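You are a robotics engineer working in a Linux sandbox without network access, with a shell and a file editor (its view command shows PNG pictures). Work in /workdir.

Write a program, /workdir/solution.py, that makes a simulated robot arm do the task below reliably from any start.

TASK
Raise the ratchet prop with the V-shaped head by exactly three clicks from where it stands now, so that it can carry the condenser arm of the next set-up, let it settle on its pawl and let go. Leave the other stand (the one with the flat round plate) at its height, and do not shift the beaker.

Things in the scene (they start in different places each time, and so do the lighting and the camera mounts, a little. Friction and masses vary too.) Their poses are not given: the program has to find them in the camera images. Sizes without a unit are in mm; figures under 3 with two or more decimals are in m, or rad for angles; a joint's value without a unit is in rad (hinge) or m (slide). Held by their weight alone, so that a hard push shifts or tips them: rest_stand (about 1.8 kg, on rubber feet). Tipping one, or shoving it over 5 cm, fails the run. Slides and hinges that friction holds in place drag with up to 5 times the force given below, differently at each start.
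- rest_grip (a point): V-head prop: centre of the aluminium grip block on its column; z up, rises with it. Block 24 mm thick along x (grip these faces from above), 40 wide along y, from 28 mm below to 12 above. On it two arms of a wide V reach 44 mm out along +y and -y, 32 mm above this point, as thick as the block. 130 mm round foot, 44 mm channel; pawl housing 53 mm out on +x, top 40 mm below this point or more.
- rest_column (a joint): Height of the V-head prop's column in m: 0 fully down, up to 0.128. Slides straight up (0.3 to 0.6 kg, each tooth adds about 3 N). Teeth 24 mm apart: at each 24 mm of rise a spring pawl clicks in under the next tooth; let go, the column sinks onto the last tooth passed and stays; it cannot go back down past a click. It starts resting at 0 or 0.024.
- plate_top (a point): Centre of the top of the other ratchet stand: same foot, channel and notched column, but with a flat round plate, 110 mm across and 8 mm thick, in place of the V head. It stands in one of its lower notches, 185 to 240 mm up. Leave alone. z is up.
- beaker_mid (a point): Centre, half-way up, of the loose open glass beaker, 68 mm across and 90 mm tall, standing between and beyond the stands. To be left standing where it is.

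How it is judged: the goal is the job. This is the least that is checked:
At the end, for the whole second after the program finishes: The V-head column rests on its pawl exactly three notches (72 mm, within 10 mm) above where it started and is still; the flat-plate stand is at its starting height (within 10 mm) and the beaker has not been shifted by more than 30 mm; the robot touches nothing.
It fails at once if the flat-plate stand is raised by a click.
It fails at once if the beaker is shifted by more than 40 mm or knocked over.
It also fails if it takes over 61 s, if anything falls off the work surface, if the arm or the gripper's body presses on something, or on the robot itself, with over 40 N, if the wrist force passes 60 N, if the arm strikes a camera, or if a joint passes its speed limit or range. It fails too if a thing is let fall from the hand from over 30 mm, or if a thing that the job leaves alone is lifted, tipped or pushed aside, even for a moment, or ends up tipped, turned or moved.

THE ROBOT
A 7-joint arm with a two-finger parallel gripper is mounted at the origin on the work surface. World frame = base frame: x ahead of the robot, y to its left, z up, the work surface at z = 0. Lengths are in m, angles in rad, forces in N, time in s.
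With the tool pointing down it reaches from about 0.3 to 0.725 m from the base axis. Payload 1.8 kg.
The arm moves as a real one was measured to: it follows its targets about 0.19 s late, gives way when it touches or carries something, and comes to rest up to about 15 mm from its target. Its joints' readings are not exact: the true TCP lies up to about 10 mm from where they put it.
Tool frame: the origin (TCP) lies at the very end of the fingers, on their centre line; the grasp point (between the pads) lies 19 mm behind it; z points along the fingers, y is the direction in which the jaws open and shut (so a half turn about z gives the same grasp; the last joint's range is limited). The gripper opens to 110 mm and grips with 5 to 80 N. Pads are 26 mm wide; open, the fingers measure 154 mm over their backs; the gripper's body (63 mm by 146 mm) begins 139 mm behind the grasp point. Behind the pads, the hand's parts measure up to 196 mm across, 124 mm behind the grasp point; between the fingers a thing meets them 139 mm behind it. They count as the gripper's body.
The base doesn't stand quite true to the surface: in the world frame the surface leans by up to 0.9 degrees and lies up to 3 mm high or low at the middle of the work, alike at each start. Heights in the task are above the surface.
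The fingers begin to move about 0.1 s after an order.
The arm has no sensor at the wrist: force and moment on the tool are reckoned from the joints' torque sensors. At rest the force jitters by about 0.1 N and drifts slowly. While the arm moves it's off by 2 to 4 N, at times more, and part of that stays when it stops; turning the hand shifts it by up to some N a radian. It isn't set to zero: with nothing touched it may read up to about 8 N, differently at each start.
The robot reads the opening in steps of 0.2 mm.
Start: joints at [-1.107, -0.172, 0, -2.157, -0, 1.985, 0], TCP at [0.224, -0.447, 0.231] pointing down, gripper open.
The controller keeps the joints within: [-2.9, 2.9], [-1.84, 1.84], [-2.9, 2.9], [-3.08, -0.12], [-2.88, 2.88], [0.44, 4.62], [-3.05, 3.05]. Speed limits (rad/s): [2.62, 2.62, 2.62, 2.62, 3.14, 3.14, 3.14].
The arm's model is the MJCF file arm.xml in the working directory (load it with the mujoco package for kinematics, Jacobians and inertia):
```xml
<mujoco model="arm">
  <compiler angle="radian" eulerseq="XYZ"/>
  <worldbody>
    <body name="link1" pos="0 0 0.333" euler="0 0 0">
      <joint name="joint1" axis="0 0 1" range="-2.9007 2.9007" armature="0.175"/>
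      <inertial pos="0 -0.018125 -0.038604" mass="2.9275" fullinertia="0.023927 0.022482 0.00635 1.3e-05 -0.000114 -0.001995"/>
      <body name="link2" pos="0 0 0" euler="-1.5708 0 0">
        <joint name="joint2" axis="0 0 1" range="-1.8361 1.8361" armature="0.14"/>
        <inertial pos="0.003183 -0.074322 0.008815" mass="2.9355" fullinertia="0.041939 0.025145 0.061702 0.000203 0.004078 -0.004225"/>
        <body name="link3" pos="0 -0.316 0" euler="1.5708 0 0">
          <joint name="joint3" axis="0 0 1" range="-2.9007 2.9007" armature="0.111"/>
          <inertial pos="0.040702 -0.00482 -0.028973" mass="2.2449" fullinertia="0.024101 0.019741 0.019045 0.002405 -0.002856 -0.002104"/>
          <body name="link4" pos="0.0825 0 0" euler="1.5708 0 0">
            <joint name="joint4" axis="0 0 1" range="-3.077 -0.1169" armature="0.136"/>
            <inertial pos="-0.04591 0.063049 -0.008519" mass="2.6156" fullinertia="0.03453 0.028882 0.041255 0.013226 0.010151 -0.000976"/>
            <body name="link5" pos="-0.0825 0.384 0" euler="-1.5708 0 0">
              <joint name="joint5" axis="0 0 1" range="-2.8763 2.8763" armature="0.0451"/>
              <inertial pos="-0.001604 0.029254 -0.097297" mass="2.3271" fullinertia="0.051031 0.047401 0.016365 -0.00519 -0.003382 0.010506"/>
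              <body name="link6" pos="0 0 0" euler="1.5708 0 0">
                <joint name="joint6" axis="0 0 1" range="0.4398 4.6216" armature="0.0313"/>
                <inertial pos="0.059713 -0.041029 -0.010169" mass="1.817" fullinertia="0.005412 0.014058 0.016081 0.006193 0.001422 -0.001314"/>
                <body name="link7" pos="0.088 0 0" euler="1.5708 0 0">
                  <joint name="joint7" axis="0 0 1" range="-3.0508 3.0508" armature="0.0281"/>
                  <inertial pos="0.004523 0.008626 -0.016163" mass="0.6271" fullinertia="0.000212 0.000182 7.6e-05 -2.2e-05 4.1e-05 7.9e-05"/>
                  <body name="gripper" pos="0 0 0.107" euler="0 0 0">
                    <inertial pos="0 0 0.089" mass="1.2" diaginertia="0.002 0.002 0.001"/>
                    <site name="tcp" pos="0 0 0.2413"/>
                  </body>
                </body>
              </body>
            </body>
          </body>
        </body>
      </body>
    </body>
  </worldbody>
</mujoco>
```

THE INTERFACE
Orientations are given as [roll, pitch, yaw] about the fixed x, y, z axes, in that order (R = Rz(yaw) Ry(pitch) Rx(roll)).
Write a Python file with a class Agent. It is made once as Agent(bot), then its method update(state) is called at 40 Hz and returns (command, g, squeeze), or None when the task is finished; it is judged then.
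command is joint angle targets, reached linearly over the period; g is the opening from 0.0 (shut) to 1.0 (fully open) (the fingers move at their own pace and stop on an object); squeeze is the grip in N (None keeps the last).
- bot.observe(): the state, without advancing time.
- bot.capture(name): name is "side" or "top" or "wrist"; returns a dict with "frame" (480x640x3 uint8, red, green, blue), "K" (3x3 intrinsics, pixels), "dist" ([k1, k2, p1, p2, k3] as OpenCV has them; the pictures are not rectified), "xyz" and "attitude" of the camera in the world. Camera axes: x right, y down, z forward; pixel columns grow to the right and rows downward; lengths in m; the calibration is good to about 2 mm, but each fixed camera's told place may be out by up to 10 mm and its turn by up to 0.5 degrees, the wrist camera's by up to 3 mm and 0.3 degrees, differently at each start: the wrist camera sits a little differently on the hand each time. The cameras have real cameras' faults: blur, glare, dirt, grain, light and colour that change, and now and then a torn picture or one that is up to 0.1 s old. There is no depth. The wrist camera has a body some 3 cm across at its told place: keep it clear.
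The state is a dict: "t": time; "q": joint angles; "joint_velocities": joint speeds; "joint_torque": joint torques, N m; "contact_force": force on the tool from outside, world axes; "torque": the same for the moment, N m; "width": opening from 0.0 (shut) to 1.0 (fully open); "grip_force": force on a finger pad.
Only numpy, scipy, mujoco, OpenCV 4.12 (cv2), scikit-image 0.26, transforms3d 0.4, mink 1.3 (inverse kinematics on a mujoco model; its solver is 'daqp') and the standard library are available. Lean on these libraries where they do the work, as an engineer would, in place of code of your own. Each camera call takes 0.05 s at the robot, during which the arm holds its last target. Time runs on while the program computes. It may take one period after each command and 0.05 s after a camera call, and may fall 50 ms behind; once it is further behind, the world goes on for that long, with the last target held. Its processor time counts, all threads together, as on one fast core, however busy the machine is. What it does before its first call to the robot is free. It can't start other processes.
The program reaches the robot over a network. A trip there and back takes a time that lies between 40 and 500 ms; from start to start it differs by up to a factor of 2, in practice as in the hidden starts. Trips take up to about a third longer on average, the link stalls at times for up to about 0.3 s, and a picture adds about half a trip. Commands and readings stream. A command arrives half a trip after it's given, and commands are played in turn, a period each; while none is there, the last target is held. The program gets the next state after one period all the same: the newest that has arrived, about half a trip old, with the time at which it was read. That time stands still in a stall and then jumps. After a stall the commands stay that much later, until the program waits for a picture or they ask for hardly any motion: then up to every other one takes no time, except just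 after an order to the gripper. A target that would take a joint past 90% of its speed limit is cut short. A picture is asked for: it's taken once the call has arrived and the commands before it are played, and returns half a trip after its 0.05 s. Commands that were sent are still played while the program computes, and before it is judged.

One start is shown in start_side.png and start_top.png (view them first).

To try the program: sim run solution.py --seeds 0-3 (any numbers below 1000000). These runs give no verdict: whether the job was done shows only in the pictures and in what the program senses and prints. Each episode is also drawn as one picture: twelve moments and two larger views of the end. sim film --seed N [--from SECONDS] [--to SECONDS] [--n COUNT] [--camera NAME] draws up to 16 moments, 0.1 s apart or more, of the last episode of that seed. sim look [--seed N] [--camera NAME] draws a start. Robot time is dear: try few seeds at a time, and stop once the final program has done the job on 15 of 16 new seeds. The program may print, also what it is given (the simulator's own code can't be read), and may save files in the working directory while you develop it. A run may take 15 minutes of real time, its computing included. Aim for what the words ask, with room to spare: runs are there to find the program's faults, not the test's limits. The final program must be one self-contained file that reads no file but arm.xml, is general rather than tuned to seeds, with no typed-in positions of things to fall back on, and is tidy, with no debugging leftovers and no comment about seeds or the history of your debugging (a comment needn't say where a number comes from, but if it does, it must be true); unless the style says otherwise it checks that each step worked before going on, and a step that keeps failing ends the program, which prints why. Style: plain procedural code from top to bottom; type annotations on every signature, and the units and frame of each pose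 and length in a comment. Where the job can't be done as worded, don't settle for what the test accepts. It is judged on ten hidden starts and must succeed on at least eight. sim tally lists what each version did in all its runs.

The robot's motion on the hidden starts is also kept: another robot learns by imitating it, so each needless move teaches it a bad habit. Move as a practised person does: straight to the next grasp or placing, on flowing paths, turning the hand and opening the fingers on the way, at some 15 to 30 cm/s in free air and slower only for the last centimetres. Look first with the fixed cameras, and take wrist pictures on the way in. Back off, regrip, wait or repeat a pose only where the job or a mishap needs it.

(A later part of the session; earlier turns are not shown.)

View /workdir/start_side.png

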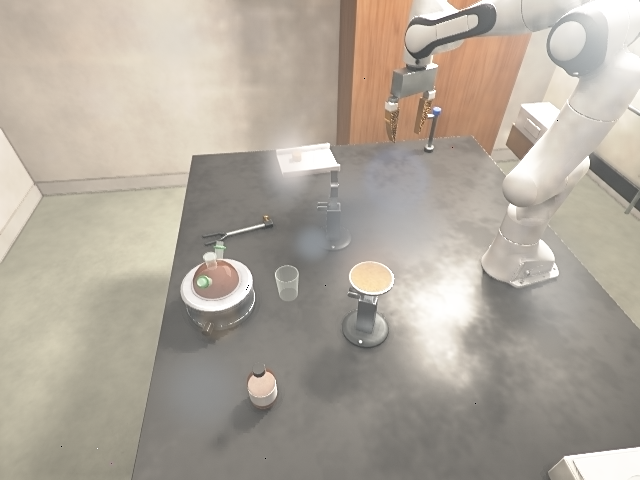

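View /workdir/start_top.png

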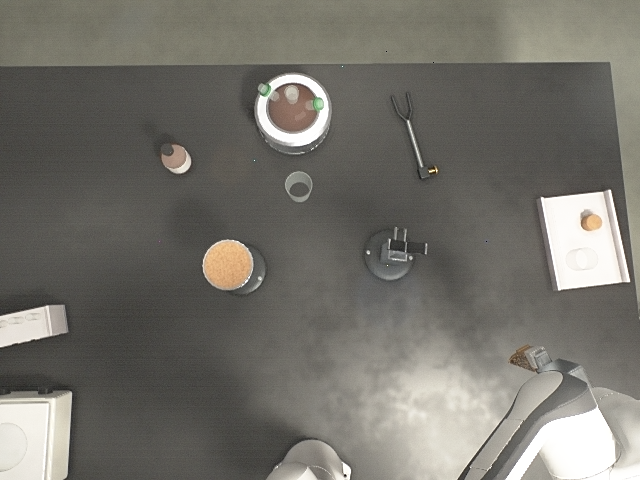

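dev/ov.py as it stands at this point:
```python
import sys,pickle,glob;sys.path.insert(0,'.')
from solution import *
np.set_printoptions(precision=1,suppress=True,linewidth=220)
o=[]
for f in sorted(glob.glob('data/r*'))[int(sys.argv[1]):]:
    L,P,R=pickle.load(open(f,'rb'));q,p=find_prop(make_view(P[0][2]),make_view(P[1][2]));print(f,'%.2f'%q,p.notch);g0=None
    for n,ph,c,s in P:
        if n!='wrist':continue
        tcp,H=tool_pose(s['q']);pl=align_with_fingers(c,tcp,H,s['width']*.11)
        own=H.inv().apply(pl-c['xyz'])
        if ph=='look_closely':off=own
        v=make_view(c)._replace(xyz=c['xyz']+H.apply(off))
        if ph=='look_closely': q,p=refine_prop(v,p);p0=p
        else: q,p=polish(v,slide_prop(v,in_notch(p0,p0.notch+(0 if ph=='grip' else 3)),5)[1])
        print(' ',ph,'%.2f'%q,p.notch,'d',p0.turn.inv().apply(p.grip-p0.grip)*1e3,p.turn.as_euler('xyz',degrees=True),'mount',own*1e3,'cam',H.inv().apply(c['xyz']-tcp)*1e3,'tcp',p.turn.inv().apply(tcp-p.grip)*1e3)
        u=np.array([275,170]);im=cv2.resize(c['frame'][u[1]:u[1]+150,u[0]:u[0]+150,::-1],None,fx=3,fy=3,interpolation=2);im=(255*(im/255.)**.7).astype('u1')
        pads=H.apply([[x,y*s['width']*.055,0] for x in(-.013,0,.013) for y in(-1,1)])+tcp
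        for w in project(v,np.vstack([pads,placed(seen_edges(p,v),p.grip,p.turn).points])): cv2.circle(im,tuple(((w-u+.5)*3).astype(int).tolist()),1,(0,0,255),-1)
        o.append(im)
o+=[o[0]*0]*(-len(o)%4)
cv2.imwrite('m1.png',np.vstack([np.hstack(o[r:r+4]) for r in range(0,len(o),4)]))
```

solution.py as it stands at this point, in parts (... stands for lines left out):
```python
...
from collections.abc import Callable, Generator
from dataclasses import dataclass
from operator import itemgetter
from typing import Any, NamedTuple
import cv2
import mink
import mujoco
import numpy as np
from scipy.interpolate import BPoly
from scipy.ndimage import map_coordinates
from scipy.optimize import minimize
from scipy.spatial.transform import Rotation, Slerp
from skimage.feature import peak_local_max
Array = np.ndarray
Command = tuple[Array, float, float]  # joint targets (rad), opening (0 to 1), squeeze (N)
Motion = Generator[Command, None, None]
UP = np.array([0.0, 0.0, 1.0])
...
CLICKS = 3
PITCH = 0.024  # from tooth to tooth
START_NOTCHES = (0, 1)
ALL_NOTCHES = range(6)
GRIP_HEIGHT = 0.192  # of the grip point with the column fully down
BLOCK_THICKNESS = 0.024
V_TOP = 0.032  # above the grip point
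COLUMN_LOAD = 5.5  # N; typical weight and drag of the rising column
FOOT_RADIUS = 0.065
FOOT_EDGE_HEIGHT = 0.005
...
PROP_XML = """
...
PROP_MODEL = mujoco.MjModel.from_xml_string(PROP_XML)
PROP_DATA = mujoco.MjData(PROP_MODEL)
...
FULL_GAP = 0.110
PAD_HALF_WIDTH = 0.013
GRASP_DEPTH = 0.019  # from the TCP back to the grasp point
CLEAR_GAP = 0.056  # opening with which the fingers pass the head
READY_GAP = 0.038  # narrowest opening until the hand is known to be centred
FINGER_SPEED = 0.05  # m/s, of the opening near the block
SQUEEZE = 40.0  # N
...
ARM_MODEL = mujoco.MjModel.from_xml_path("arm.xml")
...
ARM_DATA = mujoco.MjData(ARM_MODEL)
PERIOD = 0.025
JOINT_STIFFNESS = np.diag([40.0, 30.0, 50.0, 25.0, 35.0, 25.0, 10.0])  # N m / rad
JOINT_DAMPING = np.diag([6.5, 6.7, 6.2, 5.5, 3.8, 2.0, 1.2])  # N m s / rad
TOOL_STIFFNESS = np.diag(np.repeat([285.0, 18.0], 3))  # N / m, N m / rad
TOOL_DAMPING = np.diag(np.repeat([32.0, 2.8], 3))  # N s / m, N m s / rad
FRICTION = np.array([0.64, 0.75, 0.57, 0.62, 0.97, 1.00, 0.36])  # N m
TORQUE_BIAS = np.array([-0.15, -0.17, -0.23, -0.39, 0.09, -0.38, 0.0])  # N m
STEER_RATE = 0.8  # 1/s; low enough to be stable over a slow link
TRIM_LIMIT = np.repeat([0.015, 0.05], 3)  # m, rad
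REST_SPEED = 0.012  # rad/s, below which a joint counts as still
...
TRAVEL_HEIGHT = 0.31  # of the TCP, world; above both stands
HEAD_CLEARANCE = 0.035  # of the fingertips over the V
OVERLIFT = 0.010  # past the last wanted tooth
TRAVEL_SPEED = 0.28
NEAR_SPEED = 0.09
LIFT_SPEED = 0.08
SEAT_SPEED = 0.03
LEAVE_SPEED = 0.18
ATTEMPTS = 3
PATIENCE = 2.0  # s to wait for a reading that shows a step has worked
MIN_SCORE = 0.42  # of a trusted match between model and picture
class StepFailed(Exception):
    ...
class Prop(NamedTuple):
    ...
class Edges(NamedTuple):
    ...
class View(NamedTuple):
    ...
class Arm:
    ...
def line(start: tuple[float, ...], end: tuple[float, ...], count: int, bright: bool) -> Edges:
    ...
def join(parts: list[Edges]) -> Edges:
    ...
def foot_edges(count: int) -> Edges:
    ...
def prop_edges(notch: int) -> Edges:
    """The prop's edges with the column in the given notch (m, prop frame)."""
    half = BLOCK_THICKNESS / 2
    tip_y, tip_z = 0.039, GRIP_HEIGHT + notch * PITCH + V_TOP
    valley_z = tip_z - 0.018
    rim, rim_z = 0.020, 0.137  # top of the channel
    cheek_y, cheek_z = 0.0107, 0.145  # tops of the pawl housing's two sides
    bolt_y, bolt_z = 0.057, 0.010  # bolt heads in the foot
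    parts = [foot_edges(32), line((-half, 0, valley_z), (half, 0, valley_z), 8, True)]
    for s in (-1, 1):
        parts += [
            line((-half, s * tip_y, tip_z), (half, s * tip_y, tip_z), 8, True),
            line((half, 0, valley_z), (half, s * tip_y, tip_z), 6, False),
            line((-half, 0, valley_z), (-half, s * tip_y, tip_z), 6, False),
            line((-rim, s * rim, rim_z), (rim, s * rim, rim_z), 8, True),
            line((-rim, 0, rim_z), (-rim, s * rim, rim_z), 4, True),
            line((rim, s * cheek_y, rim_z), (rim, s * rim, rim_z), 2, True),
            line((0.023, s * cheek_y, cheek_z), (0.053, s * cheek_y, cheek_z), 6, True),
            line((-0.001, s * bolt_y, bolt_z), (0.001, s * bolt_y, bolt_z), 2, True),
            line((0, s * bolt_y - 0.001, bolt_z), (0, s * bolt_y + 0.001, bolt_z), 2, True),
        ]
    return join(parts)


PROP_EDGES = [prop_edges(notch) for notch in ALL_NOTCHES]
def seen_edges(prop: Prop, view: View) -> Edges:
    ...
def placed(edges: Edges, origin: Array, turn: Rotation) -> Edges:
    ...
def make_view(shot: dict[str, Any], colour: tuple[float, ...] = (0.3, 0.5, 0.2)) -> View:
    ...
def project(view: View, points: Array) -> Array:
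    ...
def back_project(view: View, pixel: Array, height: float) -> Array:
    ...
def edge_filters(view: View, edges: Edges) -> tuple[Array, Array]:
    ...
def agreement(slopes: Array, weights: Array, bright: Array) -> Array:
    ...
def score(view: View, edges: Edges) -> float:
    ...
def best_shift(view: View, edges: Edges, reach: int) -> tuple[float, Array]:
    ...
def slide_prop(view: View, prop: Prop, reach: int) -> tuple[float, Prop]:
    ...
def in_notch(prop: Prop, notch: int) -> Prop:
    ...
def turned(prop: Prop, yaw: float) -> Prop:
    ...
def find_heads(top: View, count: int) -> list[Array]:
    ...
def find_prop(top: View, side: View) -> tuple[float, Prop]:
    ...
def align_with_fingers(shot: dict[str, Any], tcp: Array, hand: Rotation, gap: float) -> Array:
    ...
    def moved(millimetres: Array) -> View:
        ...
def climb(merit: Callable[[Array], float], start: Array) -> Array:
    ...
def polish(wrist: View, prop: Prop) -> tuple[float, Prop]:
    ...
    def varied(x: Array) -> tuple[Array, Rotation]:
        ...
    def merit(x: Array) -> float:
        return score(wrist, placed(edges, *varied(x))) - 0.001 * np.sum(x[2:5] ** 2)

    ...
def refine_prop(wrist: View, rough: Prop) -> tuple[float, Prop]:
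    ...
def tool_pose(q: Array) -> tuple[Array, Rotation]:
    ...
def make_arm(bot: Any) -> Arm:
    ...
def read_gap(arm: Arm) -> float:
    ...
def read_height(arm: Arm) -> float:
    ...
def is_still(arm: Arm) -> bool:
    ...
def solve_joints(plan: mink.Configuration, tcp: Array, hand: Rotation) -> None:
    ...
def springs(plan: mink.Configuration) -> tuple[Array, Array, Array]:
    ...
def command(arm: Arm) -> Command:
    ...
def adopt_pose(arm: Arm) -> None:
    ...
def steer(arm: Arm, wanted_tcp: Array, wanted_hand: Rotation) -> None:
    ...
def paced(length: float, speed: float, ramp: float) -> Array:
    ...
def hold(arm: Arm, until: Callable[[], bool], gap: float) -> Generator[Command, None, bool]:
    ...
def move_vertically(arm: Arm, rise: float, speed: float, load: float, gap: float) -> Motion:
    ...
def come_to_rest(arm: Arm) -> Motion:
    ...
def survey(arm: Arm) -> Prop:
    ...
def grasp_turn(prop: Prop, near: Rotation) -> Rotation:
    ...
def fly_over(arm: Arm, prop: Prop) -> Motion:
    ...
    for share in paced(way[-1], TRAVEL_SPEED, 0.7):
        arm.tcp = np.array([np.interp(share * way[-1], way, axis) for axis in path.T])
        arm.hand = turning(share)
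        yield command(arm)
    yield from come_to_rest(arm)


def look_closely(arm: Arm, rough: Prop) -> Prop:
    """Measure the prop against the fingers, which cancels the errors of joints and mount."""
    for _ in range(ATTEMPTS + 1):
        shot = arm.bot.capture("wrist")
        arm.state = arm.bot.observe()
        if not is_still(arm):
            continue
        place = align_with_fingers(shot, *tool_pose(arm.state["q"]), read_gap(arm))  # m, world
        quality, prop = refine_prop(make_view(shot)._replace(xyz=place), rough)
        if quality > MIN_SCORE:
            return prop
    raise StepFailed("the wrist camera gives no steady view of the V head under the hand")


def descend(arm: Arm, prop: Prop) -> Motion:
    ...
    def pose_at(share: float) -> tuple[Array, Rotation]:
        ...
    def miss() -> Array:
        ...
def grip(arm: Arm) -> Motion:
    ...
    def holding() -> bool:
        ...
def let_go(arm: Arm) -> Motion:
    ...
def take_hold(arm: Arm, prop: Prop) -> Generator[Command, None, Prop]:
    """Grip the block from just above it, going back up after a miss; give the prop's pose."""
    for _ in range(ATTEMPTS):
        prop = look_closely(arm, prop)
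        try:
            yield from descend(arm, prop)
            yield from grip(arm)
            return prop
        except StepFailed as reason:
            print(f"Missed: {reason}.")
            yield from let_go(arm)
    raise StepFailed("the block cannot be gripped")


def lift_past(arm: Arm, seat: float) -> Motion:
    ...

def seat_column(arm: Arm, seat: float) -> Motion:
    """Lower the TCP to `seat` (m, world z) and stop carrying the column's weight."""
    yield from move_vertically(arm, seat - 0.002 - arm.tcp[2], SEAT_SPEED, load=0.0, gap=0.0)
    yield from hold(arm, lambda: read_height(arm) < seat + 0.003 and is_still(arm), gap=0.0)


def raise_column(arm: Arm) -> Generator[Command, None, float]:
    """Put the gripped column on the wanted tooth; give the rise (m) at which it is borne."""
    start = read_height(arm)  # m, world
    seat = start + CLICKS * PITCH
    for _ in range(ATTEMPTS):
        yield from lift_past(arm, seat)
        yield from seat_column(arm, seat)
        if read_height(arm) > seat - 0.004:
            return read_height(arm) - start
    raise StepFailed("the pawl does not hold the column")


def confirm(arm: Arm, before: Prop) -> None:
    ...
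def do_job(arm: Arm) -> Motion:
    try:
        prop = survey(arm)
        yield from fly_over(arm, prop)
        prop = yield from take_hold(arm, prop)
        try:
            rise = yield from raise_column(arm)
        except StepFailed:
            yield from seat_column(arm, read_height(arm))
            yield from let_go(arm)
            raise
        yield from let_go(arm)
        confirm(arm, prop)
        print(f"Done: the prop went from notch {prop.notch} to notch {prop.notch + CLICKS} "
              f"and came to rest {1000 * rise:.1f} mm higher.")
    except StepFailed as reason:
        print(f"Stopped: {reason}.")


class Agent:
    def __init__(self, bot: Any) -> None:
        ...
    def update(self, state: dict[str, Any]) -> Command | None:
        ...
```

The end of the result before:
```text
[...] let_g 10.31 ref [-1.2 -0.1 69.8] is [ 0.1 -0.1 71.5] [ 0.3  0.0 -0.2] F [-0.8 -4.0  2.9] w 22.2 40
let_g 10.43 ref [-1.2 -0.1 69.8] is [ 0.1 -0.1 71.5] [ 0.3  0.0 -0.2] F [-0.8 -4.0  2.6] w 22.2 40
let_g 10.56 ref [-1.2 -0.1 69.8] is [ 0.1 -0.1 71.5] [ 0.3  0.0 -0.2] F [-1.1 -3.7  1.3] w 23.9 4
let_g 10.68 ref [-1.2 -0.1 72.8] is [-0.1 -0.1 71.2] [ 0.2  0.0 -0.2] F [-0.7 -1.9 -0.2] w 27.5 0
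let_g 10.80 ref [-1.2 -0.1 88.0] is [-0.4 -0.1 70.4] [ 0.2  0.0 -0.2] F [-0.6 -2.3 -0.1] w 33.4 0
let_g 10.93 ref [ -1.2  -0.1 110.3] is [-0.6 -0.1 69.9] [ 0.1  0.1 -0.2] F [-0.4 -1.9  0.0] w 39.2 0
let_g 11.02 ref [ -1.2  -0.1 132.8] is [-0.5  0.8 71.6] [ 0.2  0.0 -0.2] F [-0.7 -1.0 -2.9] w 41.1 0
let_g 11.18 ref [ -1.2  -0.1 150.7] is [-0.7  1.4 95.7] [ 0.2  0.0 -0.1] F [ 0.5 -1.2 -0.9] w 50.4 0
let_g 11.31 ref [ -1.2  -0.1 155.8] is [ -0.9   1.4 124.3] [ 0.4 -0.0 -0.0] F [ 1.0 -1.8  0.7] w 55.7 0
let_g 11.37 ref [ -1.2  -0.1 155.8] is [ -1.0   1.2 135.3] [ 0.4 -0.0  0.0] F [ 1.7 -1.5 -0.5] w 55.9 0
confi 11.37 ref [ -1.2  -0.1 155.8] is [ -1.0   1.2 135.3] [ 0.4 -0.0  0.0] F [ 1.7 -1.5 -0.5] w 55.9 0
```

```bash
cd /workdir; cat > dev/a6.py <<'E'
import sys,pickle,glob;sys.path.insert(0,'.')
import solution as S
from solution import *
np.set_printoptions(precision=2,suppress=True,linewidth=220)
def edges(notch,m):
    half,tip_y,vtop,dv,rim,rim_z,cheek_y,cheek_z,bolt_y,bolt_z,fr,fz=m/1e3
    S.FOOT_RADIUS=fr;S.FOOT_EDGE_HEIGHT=fz;tip_z=GRIP_HEIGHT+notch*PITCH+vtop;valley_z=tip_z-dv
    parts = [foot_edges(32), line((-half, 0, valley_z), (half, 0, valley_z), 8, True)]
    for s in (-1, 1):
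        parts += [
            line((-half, s * tip_y, tip_z), (half, s * tip_y, tip_z), 8, True),
            line((half, 0, valley_z), (half, s * tip_y, tip_z), 6, False),
            line((-half, 0, valley_z), (-half, s * tip_y, tip_z), 6, False),
            line((-rim, s * rim, rim_z), (rim, s * rim, rim_z), 8, True),
            line((-rim, 0, rim_z), (-rim, s * rim, rim_z), 4, True),
            line((rim, s * cheek_y, rim_z), (rim, s * rim, rim_z), 2, True),
            line((0.023, s * cheek_y, cheek_z), (0.053, s * cheek_y, cheek_z), 6, True),
            line((-0.001, s * bolt_y, bolt_z), (0.001, s * bolt_y, bolt_z), 2, True),
            line((0, s * bolt_y - 0.001, bolt_z), (0, s * bolt_y + 0.001, bolt_z), 2, True)]
    return join(parts)
D=[];o=[]
for f in sorted(glob.glob('data/r*')):
    L,P,R=pickle.load(open(f,'rb'));top,side=make_view(P[0][2]),make_view(P[1][2]);q,p=find_prop(top,side)
    g,r,n=R['look_closely'];pw=Prop(g,Rotation.from_rotvec(r),n);se=make_view(P[-3][2])
    W=[x for x in P if x[1]=='look_closely']
    print('%.2f'%q,n,np.array([slide_prop(se,in_notch(pw,k),14)[0] for k in range(6)]),'speeds',[abs(x[3]['joint_velocities']).max().round(3).item() for x in W])
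    a=polish(side,slide_prop(side,p,14)[1])[1]
    u=project(side,(a.grip*[1,1,0])[None])[0].astype(int);A,B=[cv2.cvtColor(x[2]['frame'],7)[u[1]-35:u[1]+25,u[0]-30:u[0]+30].astype('f4') for x in(P[1],P[-3])]
    print('   foot shift px',cv2.findTransformECC(A,B,np.eye(2,3,dtype='f4'),0)[1][:,2],'side shift',best_shift(se,placed(seen_edges(in_notch(pw,n+3),se),in_notch(pw,n+3).grip,pw.turn),14)[1])
    w=make_view(W[-1][2]);we=make_view(P[-1][2])
    for v,pp in((top,p),(side,p),(se,in_notch(p,n+3)),(w,pw),(we,in_notch(pw,n+3))): D.append([v,slide_prop(v,pp,14)[1]])
m=np.array([12,39,32,18,20,137,10.7,145,57,10,65,5.]);m0=m.copy()
for it in range(6):
    S.PROP_EDGES[:]=[edges(k,m) for k in range(6)];M=[]
    for d in D:
        d[1]=polish(*d)[1];e=seen_edges(d[1],d[0]).points+(GRIP_HEIGHT+d[1].notch*PITCH)*UP
        M.append(np.linalg.norm(PROP_EDGES[d[1].notch].points[:,None]-e,axis=2).min(1)<1e-7)
    def tot(m):
        E=[edges(k,m) for k in range(6)]
        return -np.mean([score(v,placed(Edges(E[p.notch][0][k]-(GRIP_HEIGHT+p.notch*PITCH)*UP,E[p.notch][1][k],E[p.notch][2][k]),p.grip,p.turn)) for (v,p),k in zip(D,M)])+1e-4*np.sum((m-m0)**2)
    r=minimize(tot,m,method='L-BFGS-B',options=dict(eps=.05,maxiter=12));m=r.x;print(m,r.fun,[round((D[i+4][1].grip-D[i+3][1].grip)[2]*1e3) for i in range(0,len(D),5)])
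E
OMP_NUM_THREADS=1 python dev/a6.py; sim film --seed 7 --from 6.2 --to 11 --n 12 --camera wrist
```

```text
0.68 0 [0.49 0.5  0.45 0.52 0.42 0.63] speeds [0.02]
   foot shift px [0.09 0.15] side shift [-1  1]
0.69 1 [0.48 0.53 0.52 0.45 0.61 0.46] speeds [0.027]
   foot shift px [ 0.01 -0.06] side shift [-1  3]
0.68 0 [0.52 0.53 0.56 0.71 0.59 0.64] speeds [0.007]
   foot shift px [-0.01 -0.07] side shift [0 3]
0.75 0 [0.59 0.54 0.54 0.68 0.58 0.6 ] speeds [0.016, 0.001]
   foot shift px [-0.14  0.02] side shift [1 4]
0.75 1 [0.52 0.5  0.57 0.56 0.8  0.54] speeds [0.014, 0.001]
   foot shift px [-0.02  0.01] side shift [ 3 -1]
0.72 1 [0.54 0.54 0.55 0.61 0.77 0.56] speeds [0.006]
   foot shift px [ 0.04 -0.03] side shift [1 7]
[ 11.54  39.09  31.85  18.    20.03 136.74  11.58 145.2   56.52  10.28  64.42   4.42] -0.7598568972555924 [66, 69, 78, 69, 74, 69]
[ 11.44  39.13  31.79  17.92  20.11 136.67  11.7  145.17  56.14  10.46  64.2    4.13] -0.7669930566909927 [67, 63, 77, 69, 74, 75]
[ 11.4   39.16  31.77  17.89  20.14 136.64  11.7  145.17  55.9   10.59  64.13   3.99] -0.7684767765138812 [69, 62, 77, 69, 74, 75]
[ 11.39  39.16  31.74  17.89  20.14 136.66  11.69 145.16  55.82  10.68  64.04   3.85] -0.7691703453887632 [70, 61, 77, 69, 74, 77]
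[ 11.38  39.16  31.73  17.89  20.14 136.66  11.68 145.16  55.82  10.69  64.01   3.85] -0.7696468634230714 [70, 61, 77, 69, 73, 78]
[ 11.34  39.18  31.7   17.88  20.16 136.66  11.63 145.16  55.8   10.72  63.97   3.79] -0.7700026314193269 [69, 61, 78, 67, 73, 78]
picture: /workdir/pics/part_0_7.png
```

View /workdir/pics/part_0_7.png

```bash
cd /workdir; cat > dev/ends.py <<'E'
import sys,pickle,glob;sys.path.insert(0,'.')
from solution import *
o=[]
for f in sorted(glob.glob('data/r*'))[int(sys.argv[1]):]:
    L,P,R=pickle.load(open(f,'rb'));g=R['look_closely'][0];u=project(make_view(P[1][2]),g[None])[0].astype(int)
    o.append(np.vstack([cv2.resize(x[2]['frame'][u[1]-80:u[1]+75,u[0]-38:u[0]+38,::-1],None,fx=4,fy=4,interpolation=2) for x in(P[1],P[-3])]))
cv2.imwrite('m2.png',np.hstack(o))
E
python dev/ends.py 0
```

View /workdir/m2.png

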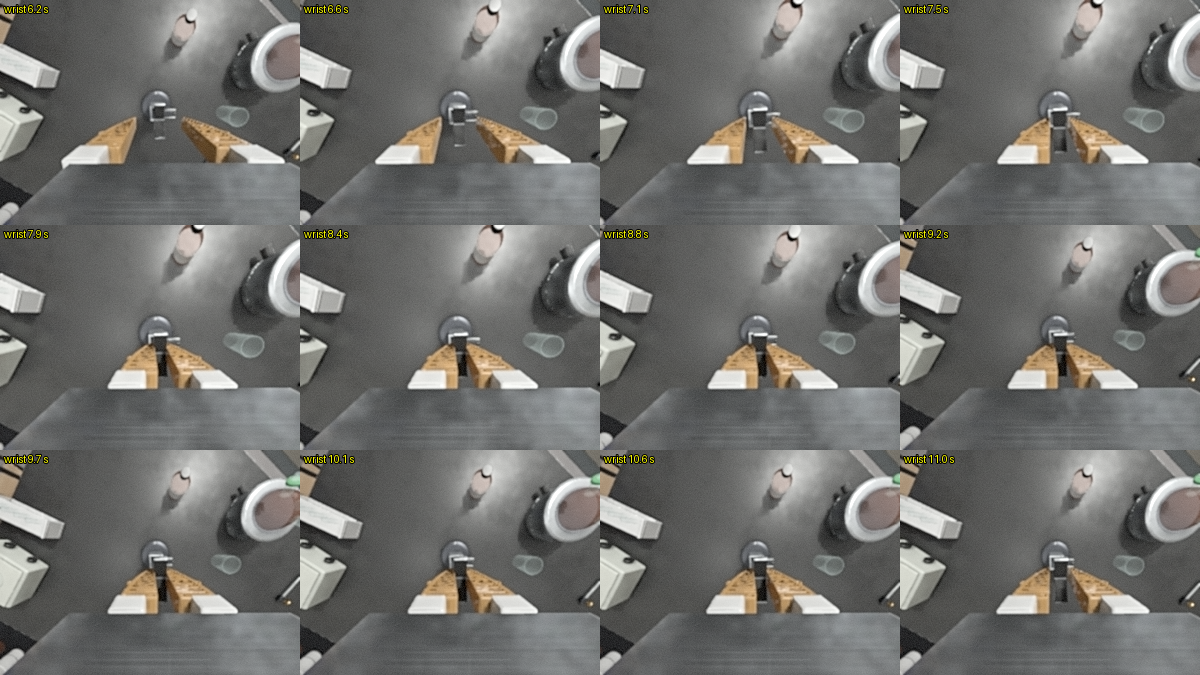

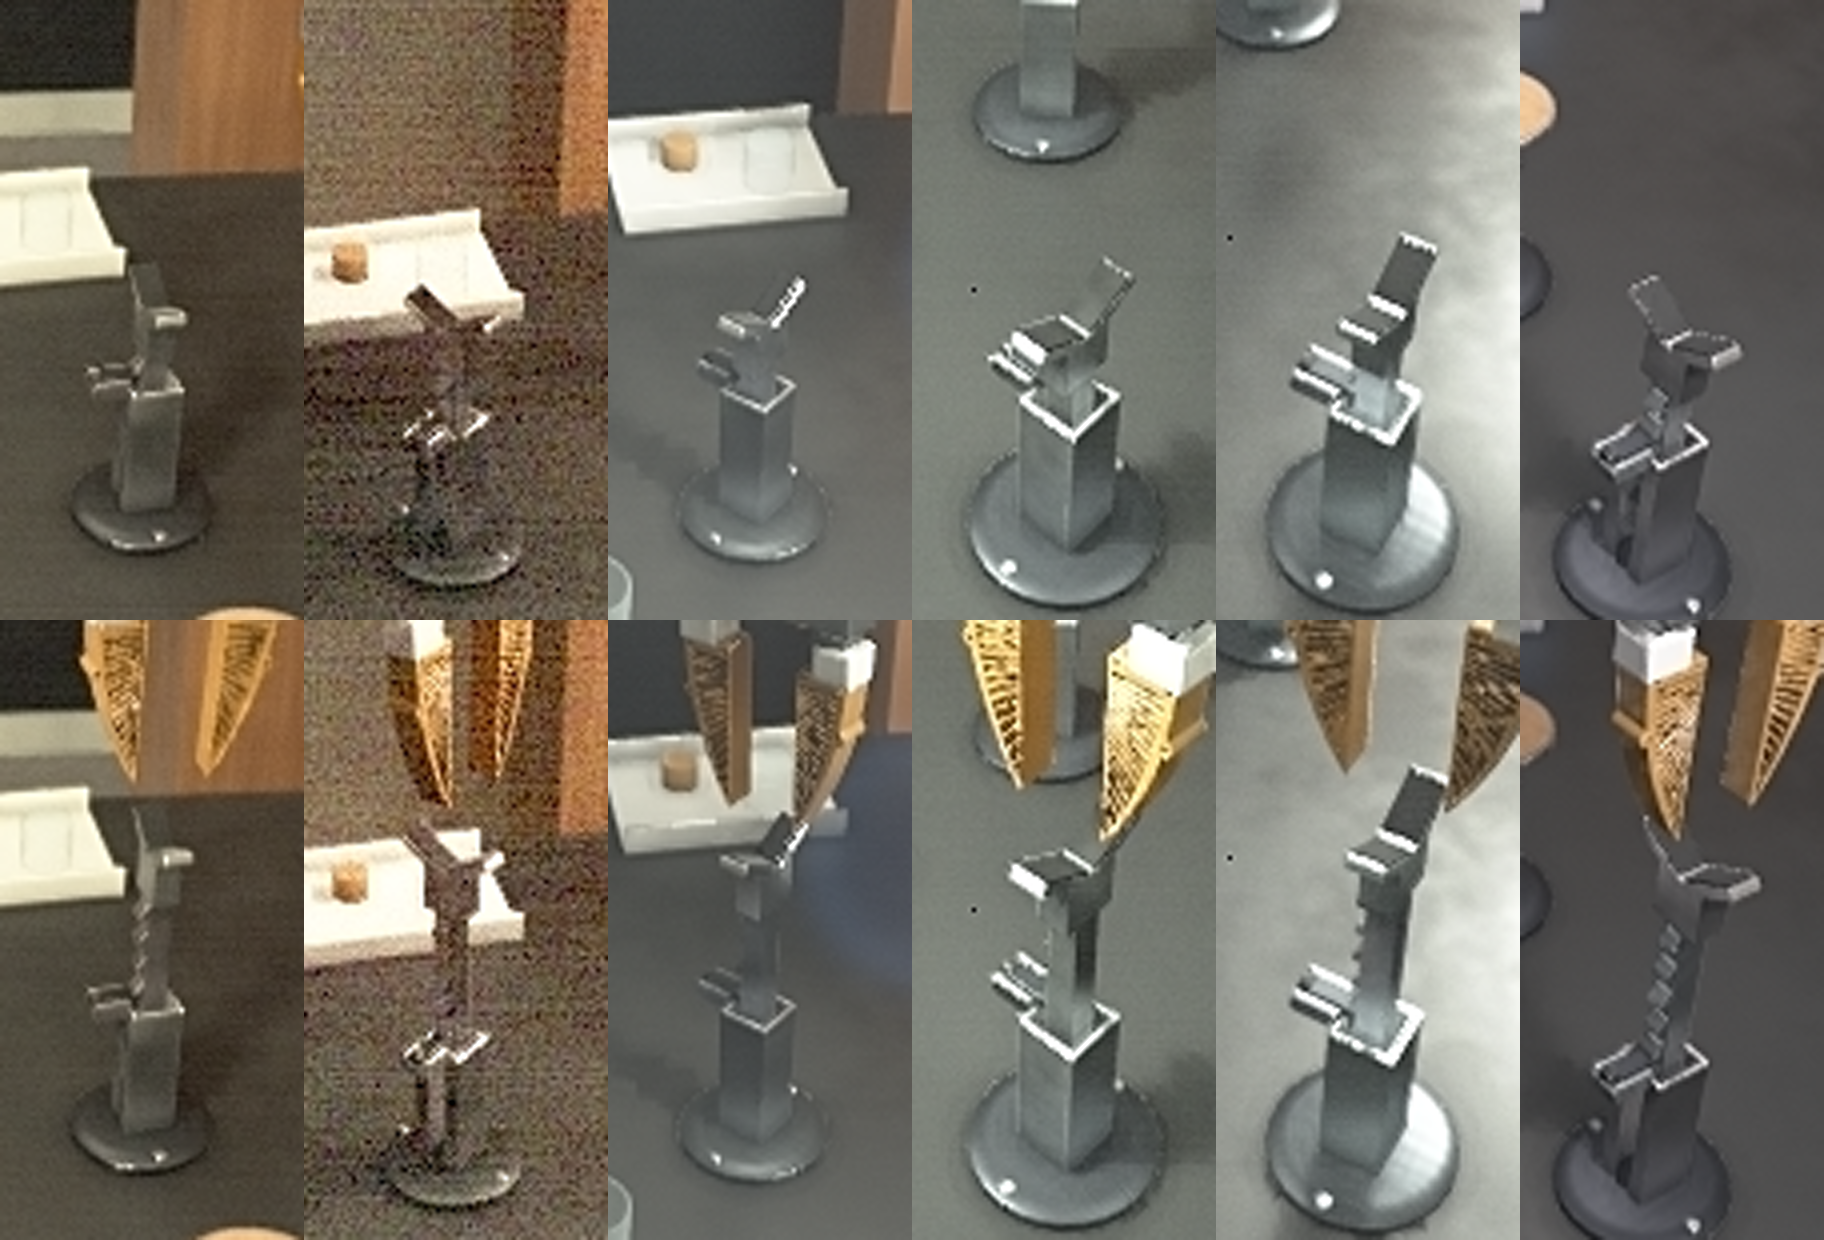

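```bash
cd /workdir; sed -i 's/cheek_y, cheek_z = 0.0107/cheek_y, cheek_z = 0.0117/; s/bolt_y, bolt_z = 0.057, 0.010/bolt_y, bolt_z = 0.056, 0.011/; s/- 0.001 \* np.sum(x\[2:5\] \*\* 2)/- x ** 2 @ (0, 0, 0.004, 0.002, 0.002, 0)/' solution.py
cat > dev/a7.py <<'E'
import sys,pickle,glob;sys.path.insert(0,'.')
from solution import *
np.set_printoptions(precision=2,suppress=True,linewidth=250,floatmode='fixed',sign=' ')
for f in sorted(glob.glob('data/r*'))[int(sys.argv[1]):]:
    L,P,R=pickle.load(open(f,'rb'));q,p=find_prop(make_view(P[0][2]),make_view(P[1][2]))
    W=[x for x in P if x[1]=='look_closely'];_,_,c,s=W[-1];tcp,H=tool_pose(s['q']);pl=align_with_fingers(c,tcp,H,s['width']*.11);v=make_view(c)._replace(xyz=pl)
    qs=[polish(v,slide_prop(v,in_notch(p,k),30)[1])[0] for k in(0,1)]
    qw,pw=refine_prop(v,p);q2,p2=polish(v,pw)
    t,h=tool_pose([l for l in L if l[0] in('lift_past','raise_column')][4][1]['q'])
    we=make_view(P[-1][2])
    print(len(W),pw.notch,np.array(qs),np.array([qw,q2]),'mount',H.inv().apply(pl-c['xyz'])[:2]*1e3,'closed at',h.inv().apply(t-pw.grip)*1e3,h.inv().apply(t-p2.grip)*1e3,np.array([slide_prop(we,in_notch(pw,k),10)[0] for k in range(6)]))
E
python dev/a7.py 0; python dev/ov.py 2 >/dev/null
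```

View /workdir/m1.png

```text
1 0 [ 0.76  0.51] [ 0.76  0.76] mount [ 1.67  0.91] closed at [-1.00 -2.67 18.79] [-1.00 -2.70 18.69] [ 0.43  0.45  0.53  0.72  0.44  0.35]
1 1 [ 0.59  0.77] [ 0.77  0.77] mount [ 0.28  0.88] closed at [ 0.63 -2.46 21.78] [ 0.60 -2.44 21.72] [ 0.40  0.45  0.42  0.49  0.74  0.44]
1 0 [ 0.77  0.55] [ 0.77  0.76] mount [ 2.50  2.32] closed at [-2.47 -0.46 31.27] [-2.59 -0.56 32.57] [ 0.44  0.48  0.58  0.74  0.41  0.47]
2 0 [ 0.73  0.56] [ 0.73  0.73] mount [ 1.70  1.02] closed at [ 1.57 -1.23 16.04] [ 0.27 -1.06 18.29] [ 0.43  0.45  0.46  0.72  0.41  0.42]
2 1 [ 0.61  0.77] [ 0.77  0.77] mount [ 3.04  1.31] closed at [-0.35 -1.96 20.46] [-0.36 -2.03 20.60] [ 0.45  0.46  0.53  0.55  0.63  0.43]
1 1 [ 0.42  0.70] [ 0.70  0.70] mount [ 1.96 -0.35] closed at [-1.07 -1.38 20.60] [-0.95 -1.39 20.43] [ 0.35  0.36  0.43  0.40  0.71  0.45]
```

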